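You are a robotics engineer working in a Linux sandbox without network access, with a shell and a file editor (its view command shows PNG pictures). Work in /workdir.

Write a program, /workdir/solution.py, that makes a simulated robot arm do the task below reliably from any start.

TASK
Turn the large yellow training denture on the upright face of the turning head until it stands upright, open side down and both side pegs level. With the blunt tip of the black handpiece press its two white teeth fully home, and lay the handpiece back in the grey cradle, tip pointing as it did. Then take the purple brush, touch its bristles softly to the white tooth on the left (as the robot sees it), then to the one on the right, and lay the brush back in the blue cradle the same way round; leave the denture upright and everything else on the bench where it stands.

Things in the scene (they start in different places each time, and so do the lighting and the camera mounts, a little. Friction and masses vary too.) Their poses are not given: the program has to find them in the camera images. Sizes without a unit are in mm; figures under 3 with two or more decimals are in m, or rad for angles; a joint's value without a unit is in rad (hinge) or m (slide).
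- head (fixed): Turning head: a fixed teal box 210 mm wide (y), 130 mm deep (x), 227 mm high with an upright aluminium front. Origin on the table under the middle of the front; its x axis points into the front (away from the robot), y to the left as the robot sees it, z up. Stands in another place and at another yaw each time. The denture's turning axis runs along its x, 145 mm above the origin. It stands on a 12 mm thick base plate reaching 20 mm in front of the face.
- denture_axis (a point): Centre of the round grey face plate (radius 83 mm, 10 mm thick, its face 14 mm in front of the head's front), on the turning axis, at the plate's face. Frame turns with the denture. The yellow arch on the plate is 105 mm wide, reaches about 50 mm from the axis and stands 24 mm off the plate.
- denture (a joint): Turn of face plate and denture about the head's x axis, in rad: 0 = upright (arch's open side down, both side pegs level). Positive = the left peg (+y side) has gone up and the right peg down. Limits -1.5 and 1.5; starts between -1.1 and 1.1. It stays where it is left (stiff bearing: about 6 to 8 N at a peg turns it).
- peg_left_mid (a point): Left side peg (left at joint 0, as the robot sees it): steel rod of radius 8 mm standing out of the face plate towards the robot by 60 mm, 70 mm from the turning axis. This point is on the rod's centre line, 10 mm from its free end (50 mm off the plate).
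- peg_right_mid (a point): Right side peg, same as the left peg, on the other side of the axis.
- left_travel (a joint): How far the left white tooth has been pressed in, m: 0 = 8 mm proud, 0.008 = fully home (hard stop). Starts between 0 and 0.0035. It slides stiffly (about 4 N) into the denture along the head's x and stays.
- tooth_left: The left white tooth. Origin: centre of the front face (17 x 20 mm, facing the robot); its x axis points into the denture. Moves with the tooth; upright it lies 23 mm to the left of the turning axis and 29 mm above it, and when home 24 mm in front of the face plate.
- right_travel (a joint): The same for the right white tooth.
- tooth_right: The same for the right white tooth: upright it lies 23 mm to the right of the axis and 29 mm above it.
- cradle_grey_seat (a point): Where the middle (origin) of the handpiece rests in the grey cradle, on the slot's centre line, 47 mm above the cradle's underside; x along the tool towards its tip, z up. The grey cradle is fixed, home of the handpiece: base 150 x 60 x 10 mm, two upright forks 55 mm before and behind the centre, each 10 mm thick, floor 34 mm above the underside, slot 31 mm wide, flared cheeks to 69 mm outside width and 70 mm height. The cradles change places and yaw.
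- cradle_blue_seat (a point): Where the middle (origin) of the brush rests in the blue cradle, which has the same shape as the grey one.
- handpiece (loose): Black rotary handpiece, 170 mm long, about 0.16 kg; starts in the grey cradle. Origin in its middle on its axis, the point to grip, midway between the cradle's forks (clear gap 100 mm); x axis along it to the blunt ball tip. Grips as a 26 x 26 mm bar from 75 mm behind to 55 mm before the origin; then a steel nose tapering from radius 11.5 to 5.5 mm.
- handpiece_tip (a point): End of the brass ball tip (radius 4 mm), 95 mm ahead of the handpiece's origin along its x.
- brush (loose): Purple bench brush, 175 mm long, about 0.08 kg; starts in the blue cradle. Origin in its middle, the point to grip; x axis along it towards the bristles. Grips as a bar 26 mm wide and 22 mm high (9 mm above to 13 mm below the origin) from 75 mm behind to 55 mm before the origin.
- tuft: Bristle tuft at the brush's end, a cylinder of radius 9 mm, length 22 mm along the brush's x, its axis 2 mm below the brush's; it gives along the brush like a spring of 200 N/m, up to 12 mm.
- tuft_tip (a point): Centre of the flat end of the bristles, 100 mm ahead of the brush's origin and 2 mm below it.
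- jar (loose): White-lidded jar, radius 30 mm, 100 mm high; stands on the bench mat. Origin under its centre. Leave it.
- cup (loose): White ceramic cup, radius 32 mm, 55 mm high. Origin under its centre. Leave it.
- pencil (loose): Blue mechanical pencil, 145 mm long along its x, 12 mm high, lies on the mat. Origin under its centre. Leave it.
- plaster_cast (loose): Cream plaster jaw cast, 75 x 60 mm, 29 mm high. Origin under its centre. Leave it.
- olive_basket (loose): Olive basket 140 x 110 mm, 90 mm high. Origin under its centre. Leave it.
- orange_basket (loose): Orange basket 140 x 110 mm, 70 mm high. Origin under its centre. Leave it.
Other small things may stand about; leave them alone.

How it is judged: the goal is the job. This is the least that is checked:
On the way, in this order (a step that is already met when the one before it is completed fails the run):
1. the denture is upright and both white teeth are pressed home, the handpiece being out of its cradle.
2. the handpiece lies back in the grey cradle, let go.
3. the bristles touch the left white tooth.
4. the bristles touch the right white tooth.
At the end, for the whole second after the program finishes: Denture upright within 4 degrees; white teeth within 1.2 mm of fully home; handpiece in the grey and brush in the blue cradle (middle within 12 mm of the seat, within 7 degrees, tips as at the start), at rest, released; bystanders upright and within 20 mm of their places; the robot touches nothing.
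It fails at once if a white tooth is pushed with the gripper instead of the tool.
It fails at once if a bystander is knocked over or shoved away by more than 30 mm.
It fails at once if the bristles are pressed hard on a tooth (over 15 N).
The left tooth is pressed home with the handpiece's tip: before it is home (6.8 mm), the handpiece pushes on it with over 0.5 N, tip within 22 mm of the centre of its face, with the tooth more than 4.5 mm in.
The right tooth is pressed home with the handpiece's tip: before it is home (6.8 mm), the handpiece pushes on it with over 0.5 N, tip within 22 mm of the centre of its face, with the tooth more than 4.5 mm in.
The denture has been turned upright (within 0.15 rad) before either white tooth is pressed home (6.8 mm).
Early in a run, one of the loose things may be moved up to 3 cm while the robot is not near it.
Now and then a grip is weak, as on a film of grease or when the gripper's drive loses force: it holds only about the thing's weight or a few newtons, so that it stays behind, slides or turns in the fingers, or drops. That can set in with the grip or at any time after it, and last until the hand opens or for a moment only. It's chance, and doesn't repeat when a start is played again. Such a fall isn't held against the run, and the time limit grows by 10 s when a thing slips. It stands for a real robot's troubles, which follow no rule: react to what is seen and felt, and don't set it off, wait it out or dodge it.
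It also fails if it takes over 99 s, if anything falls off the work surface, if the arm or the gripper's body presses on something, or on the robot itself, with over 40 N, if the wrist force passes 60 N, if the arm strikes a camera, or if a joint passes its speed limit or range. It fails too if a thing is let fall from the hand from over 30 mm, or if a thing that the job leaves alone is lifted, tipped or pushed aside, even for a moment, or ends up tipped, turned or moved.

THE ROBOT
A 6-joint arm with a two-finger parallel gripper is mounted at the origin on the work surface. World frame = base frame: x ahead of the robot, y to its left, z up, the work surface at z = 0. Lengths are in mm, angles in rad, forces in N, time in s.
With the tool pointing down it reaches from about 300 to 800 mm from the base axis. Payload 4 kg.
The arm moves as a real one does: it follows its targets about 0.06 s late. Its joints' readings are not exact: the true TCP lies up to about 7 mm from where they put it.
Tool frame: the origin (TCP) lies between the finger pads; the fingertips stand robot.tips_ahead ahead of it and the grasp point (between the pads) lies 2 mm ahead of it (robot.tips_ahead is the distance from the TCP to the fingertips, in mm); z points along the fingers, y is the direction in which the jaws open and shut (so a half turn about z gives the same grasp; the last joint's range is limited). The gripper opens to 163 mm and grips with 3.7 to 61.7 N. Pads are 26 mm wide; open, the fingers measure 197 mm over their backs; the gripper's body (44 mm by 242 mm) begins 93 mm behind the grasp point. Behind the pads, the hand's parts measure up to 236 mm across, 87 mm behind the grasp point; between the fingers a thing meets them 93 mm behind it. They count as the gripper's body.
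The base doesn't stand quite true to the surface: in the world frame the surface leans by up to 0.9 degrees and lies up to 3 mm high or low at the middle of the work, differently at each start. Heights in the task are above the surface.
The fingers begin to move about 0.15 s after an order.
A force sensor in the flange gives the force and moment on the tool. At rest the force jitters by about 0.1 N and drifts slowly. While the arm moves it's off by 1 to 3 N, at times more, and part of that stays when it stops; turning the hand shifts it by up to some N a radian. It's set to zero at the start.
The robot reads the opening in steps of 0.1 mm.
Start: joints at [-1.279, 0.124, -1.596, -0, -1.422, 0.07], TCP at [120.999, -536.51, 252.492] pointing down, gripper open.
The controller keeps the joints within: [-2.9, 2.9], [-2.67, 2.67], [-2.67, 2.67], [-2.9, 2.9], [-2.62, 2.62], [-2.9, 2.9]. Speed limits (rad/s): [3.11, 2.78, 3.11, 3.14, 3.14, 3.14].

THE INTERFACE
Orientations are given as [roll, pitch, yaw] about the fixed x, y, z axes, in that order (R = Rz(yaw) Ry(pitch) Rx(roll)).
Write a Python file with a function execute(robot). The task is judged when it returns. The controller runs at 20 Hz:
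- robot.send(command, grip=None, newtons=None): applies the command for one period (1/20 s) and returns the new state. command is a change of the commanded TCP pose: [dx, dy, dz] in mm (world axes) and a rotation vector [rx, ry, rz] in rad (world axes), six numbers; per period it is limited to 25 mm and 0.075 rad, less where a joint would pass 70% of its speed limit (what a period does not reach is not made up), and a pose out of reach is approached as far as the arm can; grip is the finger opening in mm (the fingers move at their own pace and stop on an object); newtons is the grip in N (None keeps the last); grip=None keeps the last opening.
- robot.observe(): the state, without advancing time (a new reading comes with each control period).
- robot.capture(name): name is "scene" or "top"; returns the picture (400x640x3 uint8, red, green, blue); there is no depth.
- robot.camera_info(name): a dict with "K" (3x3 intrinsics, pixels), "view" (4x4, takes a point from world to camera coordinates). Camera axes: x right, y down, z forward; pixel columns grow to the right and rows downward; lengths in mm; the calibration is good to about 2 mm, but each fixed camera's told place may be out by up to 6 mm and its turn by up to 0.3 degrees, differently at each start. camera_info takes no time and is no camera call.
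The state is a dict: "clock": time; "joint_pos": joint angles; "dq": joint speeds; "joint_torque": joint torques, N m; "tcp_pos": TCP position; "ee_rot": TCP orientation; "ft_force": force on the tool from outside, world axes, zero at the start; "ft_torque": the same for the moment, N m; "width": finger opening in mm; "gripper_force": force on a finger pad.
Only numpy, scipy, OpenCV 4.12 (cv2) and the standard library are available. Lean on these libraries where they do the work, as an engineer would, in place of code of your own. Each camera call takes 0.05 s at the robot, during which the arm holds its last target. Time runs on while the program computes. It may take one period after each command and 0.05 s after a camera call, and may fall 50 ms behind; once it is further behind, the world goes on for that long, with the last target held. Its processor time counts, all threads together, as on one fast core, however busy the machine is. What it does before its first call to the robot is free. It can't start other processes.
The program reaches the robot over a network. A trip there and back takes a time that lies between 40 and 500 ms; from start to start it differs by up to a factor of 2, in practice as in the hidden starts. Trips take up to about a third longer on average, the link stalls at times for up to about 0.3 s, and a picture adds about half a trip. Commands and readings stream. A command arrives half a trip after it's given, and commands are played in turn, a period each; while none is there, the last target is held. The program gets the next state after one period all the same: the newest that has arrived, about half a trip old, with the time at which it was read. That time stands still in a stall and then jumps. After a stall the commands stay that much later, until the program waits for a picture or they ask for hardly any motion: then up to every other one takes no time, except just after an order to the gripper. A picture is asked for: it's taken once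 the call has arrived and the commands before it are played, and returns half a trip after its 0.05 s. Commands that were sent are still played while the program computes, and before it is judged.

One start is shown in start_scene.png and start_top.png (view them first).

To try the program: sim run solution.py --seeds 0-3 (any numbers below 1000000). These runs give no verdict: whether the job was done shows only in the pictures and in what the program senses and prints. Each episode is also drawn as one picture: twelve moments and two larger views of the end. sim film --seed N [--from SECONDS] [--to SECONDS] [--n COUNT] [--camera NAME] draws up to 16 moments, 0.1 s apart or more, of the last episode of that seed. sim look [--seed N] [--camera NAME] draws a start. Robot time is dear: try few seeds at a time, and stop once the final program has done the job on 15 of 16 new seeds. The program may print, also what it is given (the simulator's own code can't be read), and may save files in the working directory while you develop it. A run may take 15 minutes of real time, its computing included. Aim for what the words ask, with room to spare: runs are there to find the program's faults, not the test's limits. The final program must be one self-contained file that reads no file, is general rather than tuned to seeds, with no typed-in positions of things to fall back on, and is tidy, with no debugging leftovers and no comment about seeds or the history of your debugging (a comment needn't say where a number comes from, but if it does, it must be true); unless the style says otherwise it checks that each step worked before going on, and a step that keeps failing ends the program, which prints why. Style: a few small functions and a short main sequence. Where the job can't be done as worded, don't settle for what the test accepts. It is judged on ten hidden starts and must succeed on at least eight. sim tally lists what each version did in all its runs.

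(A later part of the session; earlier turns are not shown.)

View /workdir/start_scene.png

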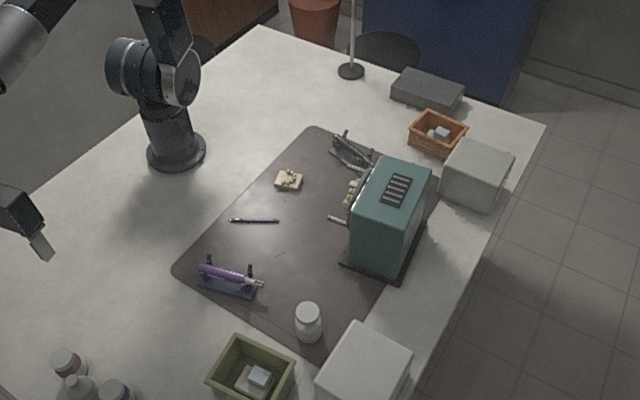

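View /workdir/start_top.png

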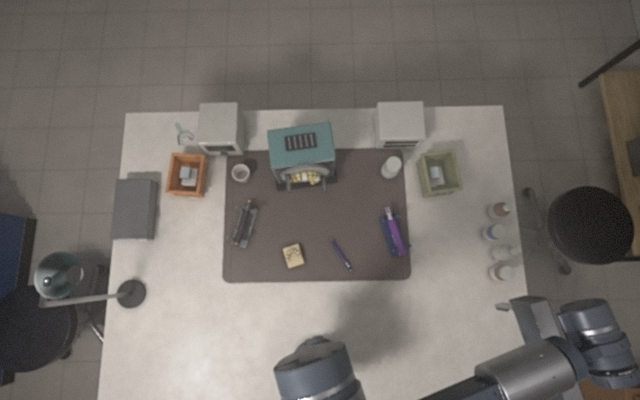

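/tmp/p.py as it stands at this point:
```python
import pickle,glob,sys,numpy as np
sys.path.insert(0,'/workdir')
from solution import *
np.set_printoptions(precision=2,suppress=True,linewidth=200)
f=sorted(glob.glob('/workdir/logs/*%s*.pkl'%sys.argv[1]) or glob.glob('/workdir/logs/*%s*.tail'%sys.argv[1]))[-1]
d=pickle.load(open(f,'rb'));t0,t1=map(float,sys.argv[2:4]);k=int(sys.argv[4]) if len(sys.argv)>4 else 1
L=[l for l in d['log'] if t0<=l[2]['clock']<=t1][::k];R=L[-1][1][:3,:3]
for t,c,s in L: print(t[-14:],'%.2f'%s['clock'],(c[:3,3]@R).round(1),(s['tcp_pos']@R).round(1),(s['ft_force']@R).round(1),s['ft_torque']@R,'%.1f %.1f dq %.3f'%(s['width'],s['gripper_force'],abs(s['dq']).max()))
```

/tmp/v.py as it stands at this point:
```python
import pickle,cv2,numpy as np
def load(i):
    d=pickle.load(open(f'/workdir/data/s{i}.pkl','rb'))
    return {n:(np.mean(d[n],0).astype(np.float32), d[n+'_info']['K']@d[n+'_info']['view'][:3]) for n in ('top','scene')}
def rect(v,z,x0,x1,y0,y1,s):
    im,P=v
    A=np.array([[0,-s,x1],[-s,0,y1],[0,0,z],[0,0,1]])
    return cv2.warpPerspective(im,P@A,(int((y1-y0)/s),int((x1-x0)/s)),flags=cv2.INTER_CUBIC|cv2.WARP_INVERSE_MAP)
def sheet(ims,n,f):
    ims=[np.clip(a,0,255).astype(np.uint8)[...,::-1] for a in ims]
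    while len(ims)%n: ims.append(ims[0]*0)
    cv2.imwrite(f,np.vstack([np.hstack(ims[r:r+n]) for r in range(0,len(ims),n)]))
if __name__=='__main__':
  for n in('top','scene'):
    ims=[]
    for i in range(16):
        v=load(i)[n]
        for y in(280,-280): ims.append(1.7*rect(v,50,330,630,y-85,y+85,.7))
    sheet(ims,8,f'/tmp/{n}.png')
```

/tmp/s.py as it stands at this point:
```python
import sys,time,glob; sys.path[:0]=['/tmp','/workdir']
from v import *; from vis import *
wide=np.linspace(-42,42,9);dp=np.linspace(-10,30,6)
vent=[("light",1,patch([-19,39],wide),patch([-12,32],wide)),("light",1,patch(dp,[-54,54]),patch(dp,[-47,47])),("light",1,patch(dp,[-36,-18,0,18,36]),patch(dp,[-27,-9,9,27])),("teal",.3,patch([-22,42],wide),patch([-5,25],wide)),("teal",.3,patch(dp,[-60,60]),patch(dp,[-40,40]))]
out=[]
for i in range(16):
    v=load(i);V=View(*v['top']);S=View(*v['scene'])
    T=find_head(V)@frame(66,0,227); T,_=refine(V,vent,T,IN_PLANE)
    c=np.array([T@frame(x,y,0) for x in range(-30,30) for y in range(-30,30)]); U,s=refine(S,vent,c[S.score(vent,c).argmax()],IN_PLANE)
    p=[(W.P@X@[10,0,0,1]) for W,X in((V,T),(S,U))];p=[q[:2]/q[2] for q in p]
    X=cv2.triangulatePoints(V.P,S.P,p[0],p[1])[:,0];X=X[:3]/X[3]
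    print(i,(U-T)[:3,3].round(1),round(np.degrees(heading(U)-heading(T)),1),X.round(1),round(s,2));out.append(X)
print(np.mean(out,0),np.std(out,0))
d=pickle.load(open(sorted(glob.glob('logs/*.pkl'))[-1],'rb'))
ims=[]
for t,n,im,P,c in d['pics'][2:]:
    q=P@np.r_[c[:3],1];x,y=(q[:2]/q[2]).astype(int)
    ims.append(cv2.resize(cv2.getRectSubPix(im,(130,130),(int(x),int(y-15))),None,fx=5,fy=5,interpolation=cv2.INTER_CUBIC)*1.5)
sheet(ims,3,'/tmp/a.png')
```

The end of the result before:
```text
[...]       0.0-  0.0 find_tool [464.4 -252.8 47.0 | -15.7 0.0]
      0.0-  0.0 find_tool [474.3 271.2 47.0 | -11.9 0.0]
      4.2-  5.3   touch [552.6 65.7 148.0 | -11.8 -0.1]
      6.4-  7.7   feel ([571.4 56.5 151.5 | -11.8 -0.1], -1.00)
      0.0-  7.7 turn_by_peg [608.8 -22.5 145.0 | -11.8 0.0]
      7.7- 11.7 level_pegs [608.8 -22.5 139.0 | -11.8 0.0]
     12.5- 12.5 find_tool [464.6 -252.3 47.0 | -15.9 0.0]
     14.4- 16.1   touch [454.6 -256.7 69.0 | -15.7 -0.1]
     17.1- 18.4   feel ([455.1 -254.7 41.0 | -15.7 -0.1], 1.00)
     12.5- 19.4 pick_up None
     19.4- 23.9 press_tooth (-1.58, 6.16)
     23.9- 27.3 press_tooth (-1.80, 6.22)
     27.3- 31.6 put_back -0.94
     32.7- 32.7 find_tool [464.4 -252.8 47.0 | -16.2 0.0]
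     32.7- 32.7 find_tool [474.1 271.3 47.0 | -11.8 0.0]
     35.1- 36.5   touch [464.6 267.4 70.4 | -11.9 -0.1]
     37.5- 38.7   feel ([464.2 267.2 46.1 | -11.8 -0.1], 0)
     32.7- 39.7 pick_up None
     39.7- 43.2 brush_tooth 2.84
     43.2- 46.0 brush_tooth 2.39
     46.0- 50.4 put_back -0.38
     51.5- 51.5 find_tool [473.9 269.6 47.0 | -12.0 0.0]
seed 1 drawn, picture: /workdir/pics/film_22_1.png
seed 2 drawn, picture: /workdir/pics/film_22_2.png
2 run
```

```bash
cd /workdir; python3 /tmp/p.py 9354 10.3 12.3 2;python3 /tmp/p.py 9354 22.5 27.3 2; python3 /tmp/p.py 9354 41.5 43.3 2; python3 /tmp/p.py 9354 48 49.7 2; cat > /tmp/pics.py <<'E'
import sys,glob; sys.path[:0]=['/tmp','/workdir']
from v import *
ims=[]
for a in sys.argv[1:]:
  d=pickle.load(open(glob.glob(f'/workdir/logs/*{a}.pkl')[0],'rb'))
  for t,im,P,T in d['pics']:
    im=im.astype(np.float32)
    c=-np.linalg.solve(P[:,:3],P[:,3])
    if c[0]<600: o=rect((im,P),50,300,720,-400,400,2)
    else:
        q=P@T[:,3];x,y=q[:2]/q[2]; o=cv2.resize(cv2.getRectSubPix(im,(100,53),(x+15,y)),(400,210),interpolation=cv2.INTER_CUBIC)
    o=np.ascontiguousarray(np.clip(o*1.4,0,255).astype(np.uint8));cv2.putText(o,'%s %.1f'%(a,t),(3,14),0,.5,(255,0,0));ims.append(o)
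sheet(ims,5,'/tmp/a.png')
E
python3 /tmp/pics.py 9354 9355
```

View /tmp/a.png

```text
level_pegs 10.33 [563.7 -91.6 181.5] [564.1 -92.2 185.4] [3.4 7.9 0. ] [0.04 0.01 0.15] 123.0 0.0 dq 0.028
level_pegs 10.43 [563.7 -91.6 180. ] [563.8 -92.1 183.2] [3.4 8.1 0.9] [ 0.04 -0.02  0.14] 123.0 0.0 dq 0.031
level_pegs 10.53 [563.7 -91.6 178.5] [563.8 -92.1 181.5] [ 3.6  8.1 -0. ] [ 0.04 -0.01  0.16] 123.0 0.0 dq 0.030
level_pegs 10.63 [563.7 -91.6 177. ] [563.8 -92.1 180. ] [ 3.5  8.2 -0.1] [ 0.06 -0.01  0.14] 123.0 0.0 dq 0.030
level_pegs 10.73 [563.7 -91.6 175.5] [563.8 -92.1 178.5] [3.3 7.9 0.2] [ 0.03 -0.01  0.15] 123.0 0.0 dq 0.028
level_pegs 10.83 [563.7 -91.6 174. ] [563.7 -92.1 177. ] [3.4 8.1 0.1] [ 0.03 -0.01  0.15] 123.0 0.0 dq 0.029
level_pegs 10.93 [563.7 -91.6 172.5] [563.7 -92.1 175.4] [3.2 8.  0.3] [ 0.03 -0.01  0.17] 123.0 0.0 dq 0.027
level_pegs 11.03 [563.7 -91.6 171. ] [563.7 -92.1 173.9] [3.4 8.3 0.5] [ 0.04 -0.03  0.16] 123.0 0.0 dq 0.027
level_pegs 11.12 [563.7 -91.6 169.5] [563.7 -92.1 172.6] [ 3.6  8.2 -0.1] [ 0.04 -0.    0.14] 123.0 0.0 dq 0.029
level_pegs 11.23 [563.7 -91.6 168. ] [563.7 -92.1 170.9] [3.  7.8 0.4] [0.03 0.01 0.14] 123.0 0.0 dq 0.029
level_pegs 11.33 [563.7 -91.6 166.5] [563.7 -92.1 169.4] [3.2 8.3 0.3] [ 0.03 -0.03  0.14] 123.0 0.0 dq 0.028
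level_pegs 11.43 [563.7 -91.6 165. ] [563.7 -92.1 167.9] [2.8 8.  0.1] [ 0.03 -0.03  0.14] 123.0 0.0 dq 0.029
level_pegs 11.53 [563.7 -91.6 163.5] [563.7 -92.1 166.4] [3.4 7.4 0.4] [ 0.04 -0.01  0.15] 123.0 0.0 dq 0.029
level_pegs 11.63 [563.7 -91.6 162. ] [563.7 -92.1 164.9] [3.  8.1 0.3] [ 0.04 -0.01  0.15] 123.0 0.0 dq 0.029
level_pegs 11.73 [563.7 -91.6 160.5] [563.7 -92.1 163.4] [ 3.3  7.8 -0.2] [0.03 0.01 0.16] 123.0 0.0 dq 0.028
level_pegs 11.83 [563.7 -91.6 159. ] [563.7 -92.  162.4] [0.7 8.3 7. ] [0.58 0.5  0.3 ] 123.0 3.3 dq 0.013
level_pegs 11.93 [563.7 -91.6 157.5] [563.7 -91.9 161.3] [1.1 8.9 6.7] [0.75 0.5  0.31] 123.0 3.1 dq 0.030
level_pegs 12.03 [563.7 -91.6 161.9] [563.8 -91.9 160.9] [-3.8  8.8 24.7] [0.78 1.59 0.35] 123.0 12.1 dq 0.001
 12.13 [563.7 -91.6 167.5] [563.8 -91.9 160.9] [-5.5  9.2 26.6] [0.81 1.84 0.33] 123.0 13.4 dq 0.009
 12.22 [562.8 -91.6 176.8] [563.4 -91.9 161.4] [4.7 8.  1.4] [ 0.1  -0.24  0.1 ] 123.0 0.4 dq 0.081
press_tooth 22.52 [489.1 -68.6 165.9] [487.2 -69.1 166.7] [ 2.6  7.8 -1.5] [ 0.03 -0.02  0.15] 25.9 39.8 dq 0.035
press_tooth 22.62 [490.3 -68.6 165.9] [488.5 -69.1 166.7] [ 2.3  8.2 -1.6] [ 0.05 -0.    0.14] 25.9 39.8 dq 0.036
press_tooth 22.73 [491.5 -68.6 165.9] [489.8 -69.1 166.7] [ 3.3  8.  -1.9] [0.04 0.   0.15] 25.9 39.8 dq 0.035
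press_tooth 22.82 [492.7 -68.6 165.9] [491.1 -69.1 166.7] [ 3.3  8.  -1.8] [ 0.03 -0.    0.14] 25.9 39.8 dq 0.033
press_tooth 22.93 [493.9 -68.6 165.9] [492.3 -69.1 166.7] [ 3.4  8.2 -1.6] [ 0.03 -0.02  0.15] 25.9 39.8 dq 0.034
press_tooth 23.02 [495.1 -68.6 165.9] [493.5 -69.2 166.7] [ 2.7  8.4 -1.6] [ 0.03 -0.02  0.13] 25.9 39.8 dq 0.034
press_tooth 23.12 [496.3 -68.6 165.9] [494.8 -69.2 166.8] [ 2.7  8.4 -1.9] [ 0.03 -0.02  0.15] 25.9 39.8 dq 0.034
press_tooth 23.23 [497.5 -68.6 165.9] [495.7 -69.2 166.5] [-0.7  8.1 -1.1] [0.05 0.73 0.16] 25.9 39.8 dq 0.031
press_tooth 23.32 [498.7 -68.6 165.9] [496.9 -69.2 166.4] [-1.6  8.3 -1.1] [0.06 0.72 0.14] 25.9 39.8 dq 0.036
press_tooth 23.43 [499.9 -68.6 165.9] [498.2 -69.2 166.6] [-0.9  8.3 -1.5] [0.04 0.78 0.14] 25.9 39.8 dq 0.035
press_tooth 23.52 [501.1 -68.6 165.9] [499.4 -69.2 166.6] [-1.   8.1 -1.7] [0.01 0.79 0.15] 25.9 39.8 dq 0.035
press_tooth 23.62 [502.3 -68.6 165.9] [500.5 -69.2 166.6] [-1.1  7.7 -1.6] [-0.01  0.81  0.13] 25.9 39.8 dq 0.035
press_tooth 23.73 [503.5 -68.6 165.9] [500.8 -69.1 166.4] [-6.8  7.9 -0.6] [-0.03  1.75  0.12] 25.9 39.8 dq 0.032
press_tooth 23.82 [499.9 -68.6 165.9] [501.  -69.1 166.2] [-10.5   7.3   1.6] [-0.02  2.49  0.13] 25.9 39.8 dq 0.031
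press_tooth 23.93 [494.5 -68.6 165.9] [501.  -69.1 166. ] [-9.7  8.   1. ] [0.04 2.28 0.14] 25.9 39.8 dq 0.028
press_tooth 24.02 [480.6 -68.8 165.9] [500.1 -69.  166.9] [ 4.7  8.5 -2. ] [ 0.02 -0.13  0.14] 25.9 39.8 dq 0.146
press_tooth 24.12 [477.4 -77.  165.9] [490.3 -68.5 166.8] [ 4.   7.6 -1.5] [ 0.04 -0.07  0.14] 25.9 39.8 dq 0.414
press_tooth 24.23 [479.1 -96.7 165.9] [477.7 -69.9 167.2] [ 1.1 10.4 -2.2] [0.23 0.2  0.15] 25.9 39.8 dq 0.200
press_tooth 24.32 [ 480.5 -112.2  165.9] [477.1 -84.4 168.9] [ 3.4  8.2 -1. ] [0.14 0.03 0.15] 25.9 39.8 dq 0.421
press_tooth 24.43 [ 480.7 -114.6  165.9] [ 479.8 -105.2  168.3] [ 3.9  6.1 -2. ] [-0.09 -0.05  0.15] 25.9 39.8 dq 0.350
press_tooth 24.52 [ 480.7 -114.6  165.9] [ 480.6 -115.6  166.5] [ 4.2  6.7 -2.7] [-0.11 -0.05  0.15] 25.9 39.8 dq 0.062
press_tooth 24.81 [ 480.7 -114.6  165.9] [ 480.8 -116.   166.9] [ 3.8  8.3 -1.8] [ 0.04 -0.    0.15] 25.9 39.8 dq 0.008
press_tooth 24.91 [ 480.7 -114.6  165.9] [ 481.  -115.7  167.1] [ 3.3  8.  -2.1] [ 0.02 -0.    0.15] 25.9 39.8 dq 0.006
press_tooth 25.01 [ 481.3 -114.6  165.9] [ 481.1 -115.5  167.2] [ 3.8  7.8 -1.9] [ 0.05 -0.02  0.16] 25.9 39.8 dq 0.004
press_tooth 25.11 [ 482.5 -114.6  165.9] [ 481.1 -115.3  167.2] [ 3.6  8.  -1.9] [0.04 0.   0.14] 25.9 39.8 dq 0.003
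press_tooth 25.21 [ 483.7 -114.6  165.9] [ 481.2 -115.1  167.1] [ 3.3  8.1 -1.4] [0.04 0.   0.14] 25.9 39.8 dq 0.012
press_tooth 25.31 [ 484.9 -114.6  165.9] [ 481.8 -115.   166.7] [ 3.5  7.9 -1.7] [ 0.04 -0.    0.13] 25.9 39.8 dq 0.043
press_tooth 25.41 [ 486.1 -114.6  165.9] [ 483.7 -115.1  166.7] [ 3.1  8.  -2.1] [0.05 0.   0.15] 25.9 39.8 dq 0.051
press_tooth 25.51 [ 487.3 -114.6  165.9] [ 485.4 -115.1  166.7] [ 3.6  8.5 -2.3] [ 0.04 -0.01  0.16] 25.9 39.8 dq 0.041
press_tooth 25.61 [ 488.5 -114.6  165.9] [ 486.7 -115.2  166.6] [ 3.2  8.3 -1.8] [ 0.03 -0.02  0.15] 25.9 39.8 dq 0.034
press_tooth 25.71 [ 489.7 -114.6  165.9] [ 488.  -115.2  166.7] [ 3.8  8.1 -2.2] [ 0.04 -0.03  0.16] 25.9 39.8 dq 0.033
press_tooth 25.81 [ 490.9 -114.6  165.9] [ 489.3 -115.2  166.7] [ 2.9  8.5 -1.9] [ 0.05 -0.01  0.16] 25.9 39.8 dq 0.035
press_tooth 25.91 [ 492.1 -114.6  165.9] [ 490.6 -115.2  166.8] [ 3.1  8.4 -2.3] [ 0.04 -0.    0.14] 25.9 39.8 dq 0.033
press_tooth 26.01 [ 493.3 -114.6  165.9] [ 491.8 -115.2  166.8] [ 3.2  8.2 -2. ] [ 0.03 -0.02  0.13] 25.9 39.8 dq 0.033
press_tooth 26.11 [ 494.5 -114.6  165.9] [ 493.  -115.2  166.7] [-1.   7.7 -2.1] [0.02 0.76 0.14] 25.9 39.8 dq 0.034
press_tooth 26.21 [ 495.7 -114.6  165.9] [ 493.8 -115.2  166.4] [-0.6  8.2 -1.3] [0.03 0.72 0.14] 25.9 39.8 dq 0.032
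press_tooth 26.31 [ 496.9 -114.6  165.9] [ 495.  -115.2  166.5] [-0.8  7.7 -1.7] [0.01 0.74 0.13] 25.9 39.8 dq 0.036
press_tooth 26.40 [ 498.1 -114.6  165.9] [ 496.2 -115.2  166.6] [-0.9  7.9 -2.1] [0.01 0.78 0.13] 25.9 39.8 dq 0.034
press_tooth 26.51 [ 499.3 -114.6  165.9] [ 497.5 -115.2  166.6] [-1.4  8.  -2.2] [-0.01  0.81  0.11] 25.9 39.8 dq 0.034
press_tooth 26.61 [ 500.5 -114.6  165.9] [ 498.7 -115.2  166.6] [-1.2  7.7 -2.6] [-0.03  0.81  0.1 ] 25.9 39.8 dq 0.034
press_tooth 26.71 [ 501.7 -114.6  165.9] [ 499.9 -115.2  166.7] [-1.6  7.5 -2. ] [-0.04  0.82  0.1 ] 25.9 39.8 dq 0.035
press_tooth 26.81 [ 502.9 -114.6  165.9] [ 500.6 -115.2  166.6] [-4.7  6.7 -0.9] [-0.15  1.49  0.04] 25.9 39.7 dq 0.032
press_tooth 26.91 [ 504.1 -114.6  165.9] [ 500.7 -115.1  166.3] [-9.7  6.6  0.7] [-0.18  2.28  0.04] 25.9 39.7 dq 0.032
put_back 27.01 [ 499.1 -114.6  165.9] [ 500.9 -115.   166.1] [-14.2   9.    2. ] [0.19 3.05 0.2 ] 25.9 39.8 dq 0.030
put_back 27.11 [ 487.8 -114.6  165.9] [ 500.5 -114.9  166.4] [-0.4  7.2 -2.8] [-0.01  0.68  0.11] 25.9 39.8 dq 0.085
put_back 27.21 [ 465.7 -114.6  165.9] [ 497.6 -114.5  167.2] [ 5.6  7.5 -1.8] [ 0.01 -0.2   0.15] 25.9 39.8 dq 0.274
brush_tooth 41.54 [484.2 -68.6 167.9] [483.7 -69.3 170.5] [ 3.   8.2 -0.4] [0.05 0.01 0.16] 25.9 39.9 dq 0.004
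brush_tooth 41.64 [485.2 -68.6 167.9] [483.8 -69.2 170.5] [ 3.2  8.4 -0.8] [ 0.04 -0.01  0.15] 25.9 39.9 dq 0.002
brush_tooth 41.74 [486.2 -68.6 167.9] [483.6 -69.2 169.7] [ 2.9  7.7 -0.4] [0.02 0.01 0.14] 25.9 39.9 dq 0.037
brush_tooth 41.84 [487.2 -68.6 167.9] [484.2 -69.1 168.5] [ 3.   7.8 -1. ] [0.04 0.   0.14] 25.9 39.9 dq 0.056
brush_tooth 41.94 [488.2 -68.6 167.9] [485.9 -69.  168.3] [ 3.3  8.6 -0.8] [0.04 0.01 0.13] 25.9 39.9 dq 0.046
brush_tooth 42.04 [489.2 -68.6 167.9] [487.4 -69.1 168.5] [ 3.   8.7 -0.4] [ 0.03 -0.01  0.14] 25.9 39.9 dq 0.034
brush_tooth 42.14 [490.2 -68.6 167.9] [488.6 -69.1 168.6] [ 2.6  8.1 -0.2] [ 0.03 -0.01  0.14] 25.9 39.9 dq 0.031
brush_tooth 42.24 [491.2 -68.6 167.9] [489.7 -69.1 168.7] [ 2.4  8.1 -0.7] [ 0.01 -0.01  0.14] 25.9 39.9 dq 0.031
brush_tooth 42.34 [492.2 -68.6 167.9] [490.8 -69.1 168.7] [ 3.   7.9 -0.2] [0.03 0.01 0.13] 25.9 39.9 dq 0.031
brush_tooth 42.44 [493.2 -68.6 167.9] [491.8 -69.1 168.7] [ 2.3  8.1 -0.6] [0.04 0.06 0.15] 25.9 39.9 dq 0.030
brush_tooth 42.54 [494.2 -68.6 167.9] [492.8 -69.1 168.7] [ 2.5  8.5 -0.5] [0.03 0.09 0.14] 25.9 39.9 dq 0.027
brush_tooth 42.64 [495.2 -68.6 167.9] [493.8 -69.1 168.7] [ 2.2  8.1 -0.9] [0.03 0.14 0.13] 25.9 39.9 dq 0.028
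brush_tooth 42.74 [495.7 -68.6 167.9] [494.9 -69.1 168.7] [ 2.   8.3 -0.7] [0.01 0.2  0.14] 25.9 39.9 dq 0.028
brush_tooth 42.84 [495.7 -68.6 167.9] [495.8 -69.1 168.7] [ 1.8  7.7 -1. ] [0.02 0.21 0.13] 25.9 39.9 dq 0.019
brush_tooth 42.94 [495.7 -68.6 167.9] [496.  -69.1 168.6] [ 1.5  8.  -0.9] [0.02 0.22 0.13] 25.9 39.9 dq 0.002
brush_tooth 43.04 [490.1 -68.6 167.9] [496.  -69.1 168.6] [ 1.5  7.7 -0.8] [0.02 0.21 0.13] 25.9 39.9 dq 0.001
brush_tooth 43.14 [480.3 -69.6 167.9] [495.6 -69.1 168.8] [ 2.9  8.  -0.8] [0.03 0.1  0.13] 25.9 39.9 dq 0.087
brush_tooth 43.24 [480.8 -82.1 167.9] [486.6 -68.6 168.4] [ 2.9  8.  -1.1] [ 0.02 -0.    0.14] 25.9 39.9 dq 0.344
put_back 48.02 [459.8 234.5  53.9] [461.1 234.7  58.9] [2.4 7.5 0.1] [0.03 0.01 0.13] 25.9 40.0 dq 0.028
put_back 48.12 [459.8 234.5  52.5] [461.2 234.7  57.1] [ 2.2  7.1 -0.4] [0.02 0.01 0.13] 25.9 40.0 dq 0.038
put_back 48.23 [459.8 234.5  51.1] [461.3 234.7  55.3] [ 2.6  7.5 -0.6] [ 0.02 -0.    0.13] 25.9 40.0 dq 0.032
put_back 48.33 [459.8 234.5  49.7] [460.9 234.5  53.3] [ 2.6  7.3 -0.2] [0.01 0.   0.13] 25.9 40.0 dq 0.029
put_back 48.42 [459.8 234.5  48.3] [460.4 234.2  51.5] [ 2.1  7.5 -0.6] [0.03 0.01 0.14] 25.9 40.0 dq 0.029
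put_back 48.52 [459.8 234.5  46.9] [460.2 234.   49.9] [ 3.   7.2 -0.3] [0.03 0.   0.14] 25.9 40.0 dq 0.028
put_back 48.62 [459.8 234.5  45.5] [460.1 234.   48.5] [ 1.8  7.7 -0.5] [0.03 0.   0.15] 25.9 40.0 dq 0.027
put_back 48.73 [459.8 234.5  48.9] [460.3 234.1  47.6] [ 2.4  7.6 12. ] [-0.05  0.65  0.13] 25.9 40.0 dq 0.019
put_back 48.83 [459.8 234.5  48.9] [460.4 234.2  47. ] [3.3 8.9 1.3] [ 0.16 -0.09  0.09] 26.0 3.6 dq 0.033
put_back 48.92 [459.8 234.5  48.9] [460.  233.9  47.9] [2.5 7.9 0.1] [ 0.06 -0.01  0.13] 26.0 3.7 dq 0.028
put_back 49.02 [459.8 234.5  48.9] [459.7 233.8  48.2] [2.4 6.7 0.7] [ 0.01 -0.01  0.12] 26.3 0.0 dq 0.009
put_back 49.12 [459.8 234.5  48.9] [459.7 233.7  48.6] [2.3 7.2 0.7] [ 0.02 -0.02  0.13] 39.7 0.0 dq 0.007
put_back 49.23 [459.8 234.5  49.5] [459.7 233.7  49. ] [2.6 7.5 0.6] [ 0.03 -0.01  0.14] 48.7 0.0 dq 0.007
put_back 49.33 [459.8 234.5  60.4] [459.6 233.7  49.3] [2.5 7.4 0.3] [0.03 0.   0.14] 49.9 0.0 dq 0.017
put_back 49.42 [459.8 234.5  83.9] [457.6 232.5  52. ] [ 2.8  7.  -1.5] [ 0.04 -0.01  0.13] 50.0 0.0 dq 0.252
put_back 49.52 [459.8 234.5 107.6] [455.2 231.   67.6] [ 2.4  6.9 -1.6] [0.02 0.01 0.13] 50.0 0.0 dq 0.489
put_back 49.62 [459.8 234.5 118.5] [457.1 232.1  95.5] [0.4 7.4 0.2] [ 0.05 -0.    0.14] 50.0 0.0 dq 0.467
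```

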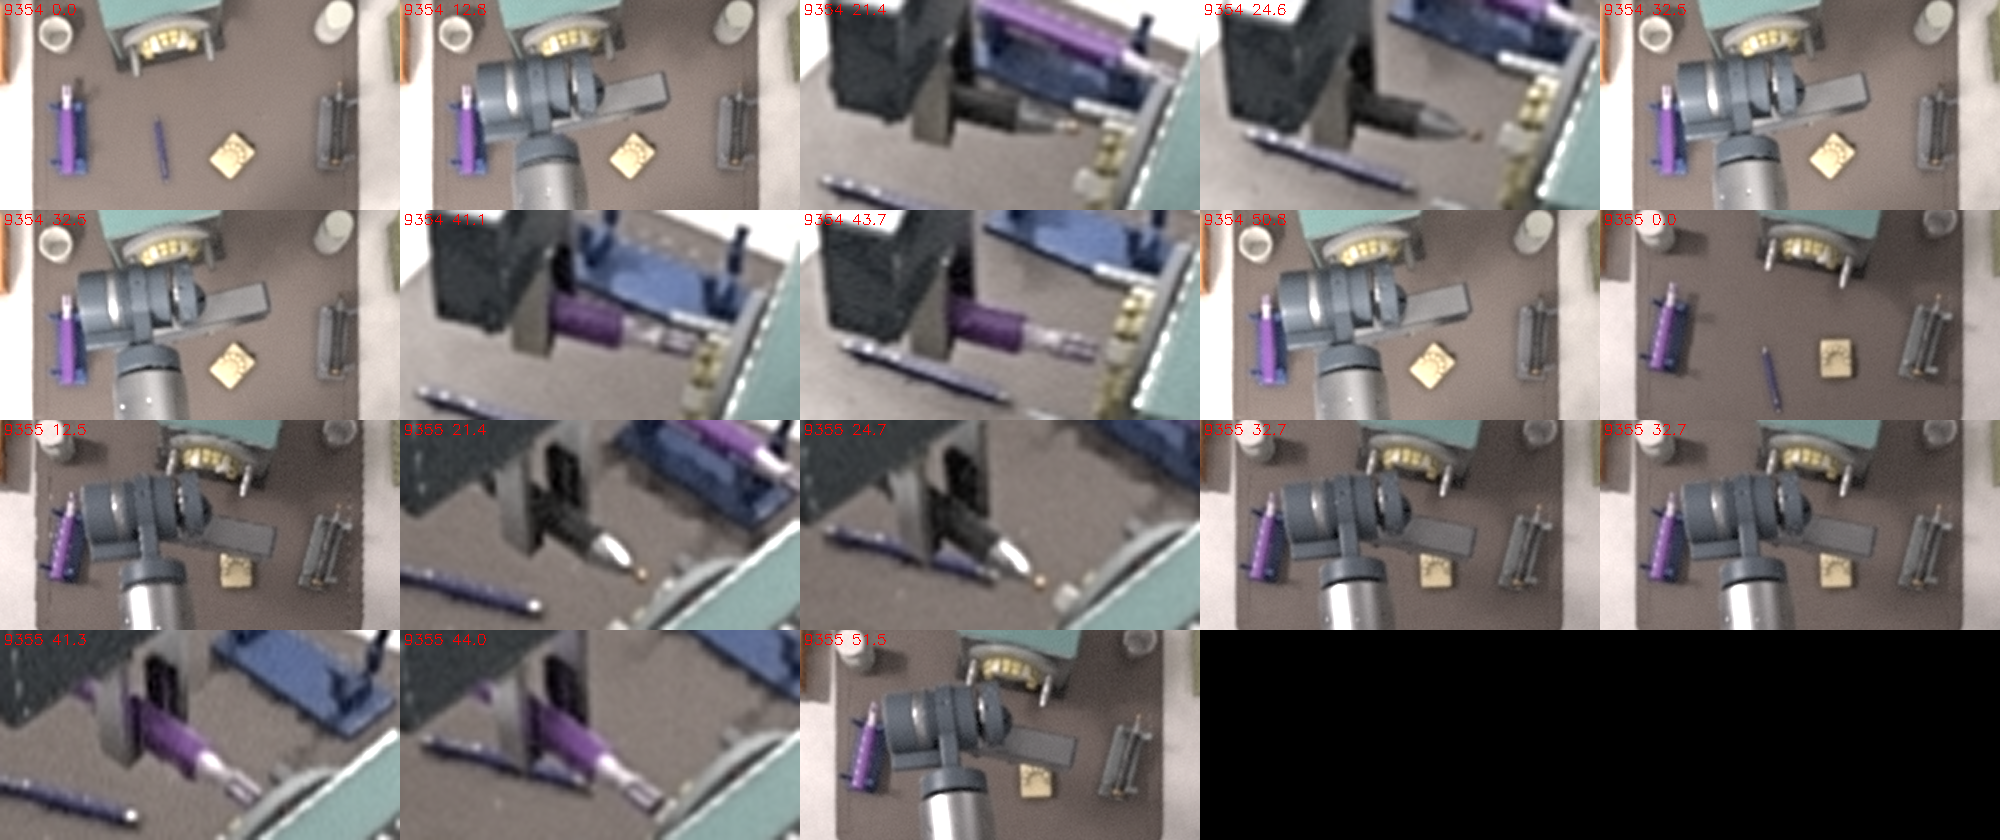

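```bash
cd /workdir; python3 /tmp/p.py 9354 35.9 39.9 1; python3 /tmp/p.py 9354 47.3 48.9 1
```

```text
pick_up/touch 35.94 [482.7 179.2  68.6] [483.  178.7  71.3] [2.9 7.5 1.1] [ 0.03 -0.01  0.13] 0.4 0.0 dq 0.026
pick_up/touch 35.99 [482.7 179.2  67.9] [482.9 178.6  70.6] [2.7 7.  1.1] [0.02 0.   0.12] 0.4 0.0 dq 0.026
pick_up/touch 36.04 [482.7 179.2  67.3] [482.9 178.6  70. ] [2.7 7.4 0.6] [ 0.02 -0.02  0.13] 0.4 0.0 dq 0.025
pick_up/touch 36.09 [482.7 179.2  66.6] [482.9 178.6  69.3] [2.7 7.4 1.9] [0.1  0.02 0.13] 0.4 1.2 dq 0.023
pick_up/touch 36.14 [482.7 179.2  66. ] [482.9 178.7  69.1] [-1.5  7.7 21.1] [0.29 1.01 0.16] 0.4 10.3 dq 0.008
pick_up/touch 36.19 [482.7 179.2  70.1] [483.  178.7  69.1] [-2.6  7.8 26.4] [0.33 1.27 0.18] 0.4 12.9 dq 0.002
pick_up 36.24 [482.7 179.2  72.1] [483.  178.7  69. ] [-5.1  7.3 30.4] [0.26 1.81 0.19] 0.4 14.9 dq 0.003
pick_up 36.29 [482.7 179.2  72.1] [483.  178.7  69. ] [-4.3  7.9 28.9] [0.29 1.68 0.19] 0.4 14.2 dq 0.007
pick_up 36.34 [482.7 179.2  72.1] [482.9 178.6  69.4] [3.6 7.3 0.4] [ 0.06 -0.1   0.12] 0.5 0.3 dq 0.029
pick_up 36.39 [482.7 179.2  72.1] [482.5 178.5  70.2] [3.2 6.6 0.7] [ 0.02 -0.01  0.14] 0.5 0.0 dq 0.043
pick_up 36.44 [482.7 179.2  72.1] [482.2 178.3  70.5] [2.6 7.  0.5] [ 0.02 -0.02  0.13] 0.5 0.0 dq 0.019
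pick_up 36.49 [482.7 179.2  72.1] [482.1 178.2  70.6] [3.1 7.2 0.3] [ 0.02 -0.02  0.12] 0.7 0.0 dq 0.012
pick_up 36.54 [482.7 179.2  72.1] [481.9 178.2  70.6] [2.8 7.4 0.4] [0.03 0.   0.14] 6.0 0.0 dq 0.011
pick_up 36.59 [482.7 179.2  72.1] [481.7 178.1  70.6] [ 2.9  7.  -0.6] [ 0.02 -0.01  0.13] 14.1 0.0 dq 0.011
pick_up 36.64 [482.7 179.2  72.1] [481.7 178.1  70.8] [ 3.2  6.9 -0.3] [ 0.03 -0.    0.11] 23.4 0.0 dq 0.008
pick_up 36.69 [482.7 179.2  72.1] [481.7 178.1  71. ] [3.1 6.6 0.4] [ 0.03 -0.02  0.13] 33.1 0.0 dq 0.011
pick_up 36.74 [482.7 179.2  72.1] [481.7 178.1  71.3] [3.2 6.9 0.1] [ 0.03 -0.01  0.13] 42.8 0.0 dq 0.009
pick_up 36.79 [482.7 179.2  72.1] [481.8 178.1  71.5] [ 2.9  6.8 -0.3] [ 0.03 -0.01  0.13] 51.1 0.0 dq 0.008
pick_up 36.84 [482.7 179.2  72.1] [481.8 178.1  71.7] [ 2.9  7.  -0.1] [0.02 0.01 0.14] 54.3 0.0 dq 0.007
pick_up 36.89 [482.7 179.2  71.2] [482.  178.2  72. ] [2.5 6.9 0. ] [ 0.03 -0.01  0.12] 55.4 0.0 dq 0.009
pick_up 36.94 [482.7 179.2  66.9] [482.3 178.3  72.2] [2.6 7.3 0.3] [ 0.02 -0.01  0.13] 55.8 0.0 dq 0.009
pick_up 36.99 [482.7 179.2  59.4] [482.4 178.4  72.4] [3.  6.9 0.2] [ 0.02 -0.02  0.13] 55.9 0.0 dq 0.004
pick_up 37.04 [482.7 179.2  51.5] [482.6 178.5  72.3] [2.1 6.4 0.8] [0.01 0.05 0.12] 55.9 0.0 dq 0.061
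pick_up 37.09 [482.7 179.2  45.9] [484.6 179.4  70.8] [2.3 6.7 1.9] [0.01 0.02 0.13] 56.0 0.0 dq 0.284
pick_up 37.14 [482.7 179.2  44.1] [487.2 180.6  65.9] [3.7 7.6 1.7] [ 0.06 -0.06  0.14] 56.0 0.0 dq 0.353
pick_up 37.19 [482.7 179.2  44.1] [487.3 180.7  57.9] [3.6 7.9 0.8] [ 0.06 -0.06  0.13] 56.0 0.0 dq 0.273
pick_up/feel 37.24 [482.7 179.2  44.1] [484.9 179.6  49.3] [ 3.   6.9 -0.4] [ 0.04 -0.03  0.12] 56.0 0.0 dq 0.225
pick_up/feel 37.29 [482.7 179.2  44.1] [481.9 178.2  43.3] [ 3.2  7.3 -1.1] [0.01 0.02 0.13] 56.0 0.0 dq 0.112
pick_up/feel 37.34 [482.7 179.2  44.1] [480.4 177.5  41.1] [ 2.9  7.6 -1.1] [0.01 0.03 0.15] 56.0 0.0 dq 0.013
pick_up/feel 37.39 [482.7 179.2  44.1] [480.6 177.6  41.4] [ 3.2  8.  -0.1] [ 0.03 -0.01  0.13] 56.0 0.0 dq 0.023
pick_up/feel 37.44 [482.7 179.2  44.1] [481.2 177.8  42.2] [3.2 7.5 0.3] [ 0.04 -0.02  0.13] 56.0 0.0 dq 0.035
pick_up/feel 37.48 [482.7 179.2  44.1] [481.5 178.   43. ] [3.7 7.2 0.1] [ 0.02 -0.03  0.14] 56.0 0.0 dq 0.034
pick_up/feel 37.54 [482.7 179.2  44.1] [482.  178.2  43.9] [3.2 7.3 0. ] [ 0.03 -0.03  0.14] 56.0 0.0 dq 0.024
pick_up/feel 37.59 [482.7 179.2  44.1] [482.2 178.3  44.4] [3.  7.8 0.3] [ 0.03 -0.    0.15] 56.0 0.0 dq 0.013
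pick_up/feel 37.64 [482.7 179.2  44.1] [482.3 178.4  44.6] [ 3.4  7.2 -0.1] [ 0.03 -0.02  0.12] 56.0 0.0 dq 0.003
pick_up/feel 37.69 [482.7 179.2  44.1] [482.4 178.4  44.6] [ 3.2  6.9 -0.2] [ 0.03 -0.    0.14] 56.0 0.0 dq 0.001
pick_up/feel 37.74 [482.7 179.2  44.1] [482.4 178.4  44.6] [3. 7. 0.] [ 0.04 -0.03  0.14] 56.0 0.0 dq 0.001
pick_up/feel 37.79 [482.7 179.2  44.1] [482.4 178.4  44.6] [ 3.2  7.  -0.1] [0.02 0.01 0.13] 56.0 0.0 dq 0.002
pick_up/feel 37.84 [482.7 179.2  44.1] [482.4 178.4  44.6] [ 3.2  7.2 -0. ] [ 0.02 -0.    0.12] 56.0 0.0 dq 0.001
pick_up/feel 37.89 [482.7 179.2  44.1] [482.4 178.4  44.6] [ 2.8  7.2 -0. ] [ 0.03 -0.    0.14] 56.0 0.0 dq 0.002
pick_up/feel 37.94 [482.7 179.2  44.1] [482.4 178.4  44.6] [2.9 7.3 0.1] [0.03 0.   0.11] 55.7 0.0 dq 0.001
pick_up/feel 37.99 [482.7 179.2  44.1] [482.4 178.4  44.6] [ 3.4  7.1 -0. ] [ 0.03 -0.01  0.12] 50.6 0.0 dq 0.001
pick_up/feel 38.04 [482.7 179.2  44.1] [482.4 178.4  44.6] [2.6 7.2 0.1] [ 0.02 -0.01  0.13] 42.3 0.0 dq 0.002
pick_up/feel 38.09 [482.7 179.2  44.1] [482.4 178.4  44.6] [3.  7.3 0.1] [0.02 0.02 0.13] 33.1 0.0 dq 0.002
pick_up/feel 38.14 [482.7 179.2  44.1] [482.7 178.7  44.7] [ 1.9 13.8 -0. ] [1.4  0.16 0.1 ] 27.3 3.6 dq 0.033
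pick_up/feel 38.19 [482.7 179.2  44.1] [482.8 179.   44.7] [ 2.9 15.  -1.4] [ 1.51 -0.01  0.1 ] 26.6 3.7 dq 0.008
pick_up/feel 38.24 [482.7 179.2  44.1] [482.8 179.1  44.7] [ 4.1 11.9 -0.9] [ 0.96 -0.19  0.07] 26.4 3.7 dq 0.001
pick_up/feel 38.29 [482.7 179.2  44.1] [482.8 179.1  44.7] [ 4.3 11.9 -0.8] [ 0.94 -0.19  0.07] 26.4 3.7 dq 0.001
pick_up/feel 38.34 [482.7 179.2  44.1] [482.8 179.1  44.7] [ 4.  11.7 -0.8] [ 0.94 -0.18  0.06] 26.4 3.7 dq 0.001
pick_up/feel 38.39 [482.7 179.2  44.1] [482.8 179.1  44.7] [ 4.1 11.7 -0.4] [ 0.93 -0.19  0.06] 26.4 3.7 dq 0.001
pick_up 38.44 [482.9 180.6  44.1] [482.8 179.1  44.7] [ 3.8 12.  -0.8] [ 0.94 -0.16  0.07] 26.4 3.7 dq 0.001
pick_up 38.49 [483.  181.8  44.1] [482.8 179.1  44.7] [ 3.  11.2 -1.5] [0.78 0.06 0.07] 26.4 3.7 dq 0.001
pick_up 38.54 [483.  181.8  44.1] [482.9 179.2  44.8] [ 3.6  7.5 -1.3] [0.1  0.02 0.1 ] 26.4 3.7 dq 0.014
pick_up 38.59 [483.  181.8  44.1] [483.2 180.1  45.2] [ 3.3  7.  -1.2] [0.01 0.03 0.14] 26.4 3.6 dq 0.043
pick_up 38.64 [483.  181.8  44.1] [483.9 181.3  45.9] [ 3.3  7.6 -0.8] [ 0.05 -0.01  0.14] 26.4 3.6 dq 0.032
pick_up 38.69 [483.  181.8  44.1] [484.4 181.9  46.4] [ 3.4  7.4 -0.6] [ 0.05 -0.02  0.13] 26.4 3.6 dq 0.015
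pick_up 38.74 [483.  181.8  44.1] [484.5 182.1  46.5] [ 3.4  7.5 -0.6] [ 0.08 -0.05  0.18] 26.0 39.8 dq 0.051
pick_up 38.79 [483.  181.8  44.1] [484.4 182.   46.3] [ 3.   7.1 -0.2] [ 0.03 -0.01  0.12] 26.0 39.6 dq 0.008
pick_up 38.84 [483.  181.8  44.1] [484.2 181.9  46. ] [ 2.8  6.9 -0.6] [0.02 0.01 0.12] 26.0 39.6 dq 0.012
pick_up 38.89 [483.  181.8  44.1] [483.9 181.8  45.8] [ 3.1  7.  -0.9] [0.01 0.01 0.12] 26.0 39.6 dq 0.009
pick_up 38.94 [483.  181.8  44.7] [483.8 181.7  45.6] [ 2.8  7.5 -0.4] [0.02 0.   0.14] 26.0 39.6 dq 0.007
pick_up 38.99 [483.  181.8  48.1] [483.6 181.7  45.4] [ 3.3  6.9 -0.3] [0.03 0.01 0.14] 26.0 39.6 dq 0.004
pick_up 39.04 [483.  181.8  55.4] [483.5 181.6  45.3] [ 3.7  7.5 -0.4] [ 0.01 -0.    0.14] 26.0 39.6 dq 0.017
pick_up 39.09 [483.  181.8  66.3] [482.7 181.3  45.4] [ 3.3  8.  -0.8] [ 0.03 -0.02  0.14] 26.0 39.6 dq 0.100
pick_up 39.14 [483.  181.8  79.2] [481.  180.4  46.8] [ 2.5  7.4 -2.6] [ 0.02 -0.    0.14] 26.0 39.6 dq 0.251
pick_up 39.19 [483.  181.8  92.2] [479.4 179.8  52.1] [ 3.8 13.  -4.3] [ 1.13 -0.15 -0.14] 26.0 39.7 dq 0.363
pick_up 39.24 [483.  181.8 103.4] [479.5 179.8  62.1] [ 2.8 13.8 -4. ] [ 1.18 -0.18 -0.13] 26.0 39.7 dq 0.475
pick_up 39.29 [483.  181.8 111.3] [479.7 179.9  75.6] [ 1.8  8.2 -1.9] [0.05 0.03 0.14] 26.0 39.6 dq 0.573
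pick_up 39.34 [483.  181.8 115.2] [480.7 180.3  90.4] [ 2.3  8.6 -0.9] [0.02 0.01 0.13] 26.0 39.6 dq 0.485
pick_up 39.39 [483.  181.8 116.1] [482.6 181.2 104.1] [1.5 8.1 0.6] [ 0.04 -0.01  0.12] 26.0 39.6 dq 0.362
pick_up 39.44 [483.  181.8 116.1] [484.3 182.  114.4] [2.7 8.  0.8] [ 0.03 -0.01  0.13] 26.0 39.6 dq 0.216
brush_tooth 39.49 [483.  181.4 116.2] [485.4 182.5 119.9] [3.  7.8 1.2] [ 0.04 -0.04  0.14] 26.0 39.6 dq 0.074
brush_tooth 39.54 [482.6 179.3 116.7] [485.4 182.5 120.6] [ 3.   7.2 -0.3] [0.04 0.02 0.14] 26.0 39.6 dq 0.018
brush_tooth 39.59 [481.6 174.1 117.9] [485.  182.3 119.9] [ 3.5  7.8 -0.4] [ 0.03 -0.01  0.14] 26.0 39.6 dq 0.039
brush_tooth 39.64 [480.  165.2 120. ] [484.5 182.  118.8] [ 3.6  7.7 -0.4] [ 0.07 -0.02  0.13] 26.0 39.6 dq 0.080
brush_tooth 39.69 [477.6 152.5 123.1] [483.3 180.3 117.8] [ 3.7  8.2 -0.7] [ 0.15 -0.03  0.15] 26.0 39.6 dq 0.205
brush_tooth 39.74 [474.6 136.2 126.9] [481.4 175.2 117. ] [ 3.2  9.9 -0.9] [ 0.18 -0.03  0.14] 26.0 39.6 dq 0.368
brush_tooth 39.79 [471.  117.  131.5] [479.  166.2 117.6] [ 3.9 10.  -1.3] [ 0.19 -0.03  0.15] 26.0 39.6 dq 0.559
brush_tooth 39.84 [467.   95.7 136.6] [476.1 153.2 119.8] [ 2.5 10.1 -1.3] [ 0.18 -0.03  0.14] 26.0 39.6 dq 0.752
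brush_tooth 39.85 [462.8  73.2 141.9] [475.6 150.7 120.4] [ 2.2  9.6 -1.3] [ 0.17 -0.03  0.15] 26.0 39.6 dq 0.786
brush_tooth 39.85 [458.7  50.7 147.3] [475.6 150.7 120.4] [ 2.2  9.6 -1.3] [ 0.17 -0.03  0.15] 26.0 39.6 dq 0.786
put_back 47.33 [459.8 234.5  58.1] [457.8 233.7  56.3] [ 1.3  7.2 -2. ] [0.   0.06 0.12] 25.9 40.0 dq 0.027
put_back 47.38 [459.8 234.5  58.1] [458.1 233.9  56.5] [ 2.1  7.1 -0.6] [0.02 0.   0.12] 25.9 40.0 dq 0.024
put_back 47.42 [459.8 234.5  58.1] [458.6 234.1  57.4] [ 2.1  7.1 -0.4] [ 0.02 -0.01  0.13] 25.9 40.0 dq 0.040
put_back 47.48 [459.8 234.5  58.1] [459.1 234.4  58.4] [ 2.2  7.3 -0. ] [ 0.04 -0.01  0.14] 25.9 40.0 dq 0.036
put_back 47.52 [459.8 234.5  58.1] [459.5 234.6  59.2] [ 2.4  7.6 -0.5] [0.04 0.01 0.12] 25.9 40.0 dq 0.023
put_back 47.58 [459.8 234.5  58.1] [459.7 234.5  59.6] [ 2.1  7.1 -0.4] [ 0.02 -0.01  0.13] 25.9 40.0 dq 0.009
put_back 47.62 [459.8 234.5  58.1] [459.8 234.4  59.7] [ 2.   7.2 -0.4] [ 0.01 -0.    0.12] 25.9 40.0 dq 0.007
put_back 47.67 [459.8 234.5  58.1] [459.9 234.3  59.7] [ 2.1  7.1 -0.6] [ 0.02 -0.01  0.14] 25.9 40.0 dq 0.005
put_back 47.73 [459.8 234.5  58.1] [460.  234.2  59.6] [ 2.1  7.2 -0.4] [0.03 0.01 0.13] 25.9 40.0 dq 0.003
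put_back 47.77 [459.8 234.5  57.4] [460.  234.1  59.6] [ 2.   7.8 -0.6] [ 0.02 -0.    0.13] 25.9 40.0 dq 0.002
put_back 47.83 [459.8 234.5  56.7] [460.1 234.1  59.6] [ 2.2  7.1 -0.6] [ 0.03 -0.01  0.13] 25.9 40.0 dq 0.003
put_back 47.88 [459.8 234.5  56. ] [460.2 234.1  59.7] [ 2.2  7.7 -0.4] [0.02 0.03 0.12] 25.9 40.0 dq 0.018
put_back 47.92 [459.8 234.5  55.3] [460.6 234.3  59.7] [ 2.3  7.3 -0.3] [0.02 0.01 0.13] 25.9 40.0 dq 0.031
put_back 47.98 [459.8 234.5  54.6] [460.9 234.5  59.4] [ 2.5  7.6 -0.4] [0.03 0.01 0.13] 25.9 40.0 dq 0.030
put_back 48.02 [459.8 234.5  53.9] [461.1 234.7  58.9] [2.4 7.5 0.1] [0.03 0.01 0.13] 25.9 40.0 dq 0.028
put_back 48.08 [459.8 234.5  53.2] [461.2 234.7  58.1] [ 2.5  7.1 -0.2] [ 0.03 -0.    0.12] 25.9 40.0 dq 0.035
put_back 48.12 [459.8 234.5  52.5] [461.2 234.7  57.1] [ 2.2  7.1 -0.4] [0.02 0.01 0.13] 25.9 40.0 dq 0.038
put_back 48.17 [459.8 234.5  51.8] [461.2 234.7  56.2] [ 2.7  7.5 -0.8] [ 0.03 -0.    0.12] 25.9 40.0 dq 0.036
put_back 48.23 [459.8 234.5  51.1] [461.3 234.7  55.3] [ 2.6  7.5 -0.6] [ 0.02 -0.    0.13] 25.9 40.0 dq 0.032
put_back 48.27 [459.8 234.5  50.4] [461.1 234.6  54.3] [ 2.2  7.2 -0.1] [ 0.02 -0.02  0.13] 25.9 40.0 dq 0.028
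put_back 48.33 [459.8 234.5  49.7] [460.9 234.5  53.3] [ 2.6  7.3 -0.2] [0.01 0.   0.13] 25.9 40.0 dq 0.029
put_back 48.38 [459.8 234.5  49. ] [460.6 234.3  52.4] [ 2.1  7.4 -0.4] [ 0.02 -0.    0.14] 25.9 40.0 dq 0.027
put_back 48.42 [459.8 234.5  48.3] [460.4 234.2  51.5] [ 2.1  7.5 -0.6] [0.03 0.01 0.14] 25.9 40.0 dq 0.029
put_back 48.48 [459.8 234.5  47.6] [460.2 234.1  50.7] [ 2.3  7.4 -0.2] [0.01 0.01 0.13] 25.9 40.0 dq 0.029
put_back 48.52 [459.8 234.5  46.9] [460.2 234.   49.9] [ 3.   7.2 -0.3] [0.03 0.   0.14] 25.9 40.0 dq 0.028
put_back 48.58 [459.8 234.5  46.2] [460.1 234.   49.2] [ 2.6  7.2 -0.4] [0.01 0.   0.11] 25.9 40.0 dq 0.028
put_back 48.62 [459.8 234.5  45.5] [460.1 234.   48.5] [ 1.8  7.7 -0.5] [0.03 0.   0.15] 25.9 40.0 dq 0.027
put_back 48.67 [459.8 234.5  44.8] [460.2 234.   47.9] [2.3 6.5 8.7] [-0.17  0.45  0.18] 25.9 40.0 dq 0.017
put_back 48.73 [459.8 234.5  48.9] [460.3 234.1  47.6] [ 2.4  7.6 12. ] [-0.05  0.65  0.13] 25.9 40.0 dq 0.019
put_back 48.77 [459.8 234.5  48.9] [460.4 234.2  47.2] [ 1.9  6.6 11.9] [-0.24  0.76  0.19] 25.9 40.0 dq 0.018
put_back 48.83 [459.8 234.5  48.9] [460.4 234.2  47. ] [3.3 8.9 1.3] [ 0.16 -0.09  0.09] 26.0 3.6 dq 0.033
put_back 48.88 [459.8 234.5  48.9] [460.3 234.1  47.5] [3.1 7.8 0.4] [ 0.07 -0.08  0.13] 26.0 3.7 dq 0.030
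```

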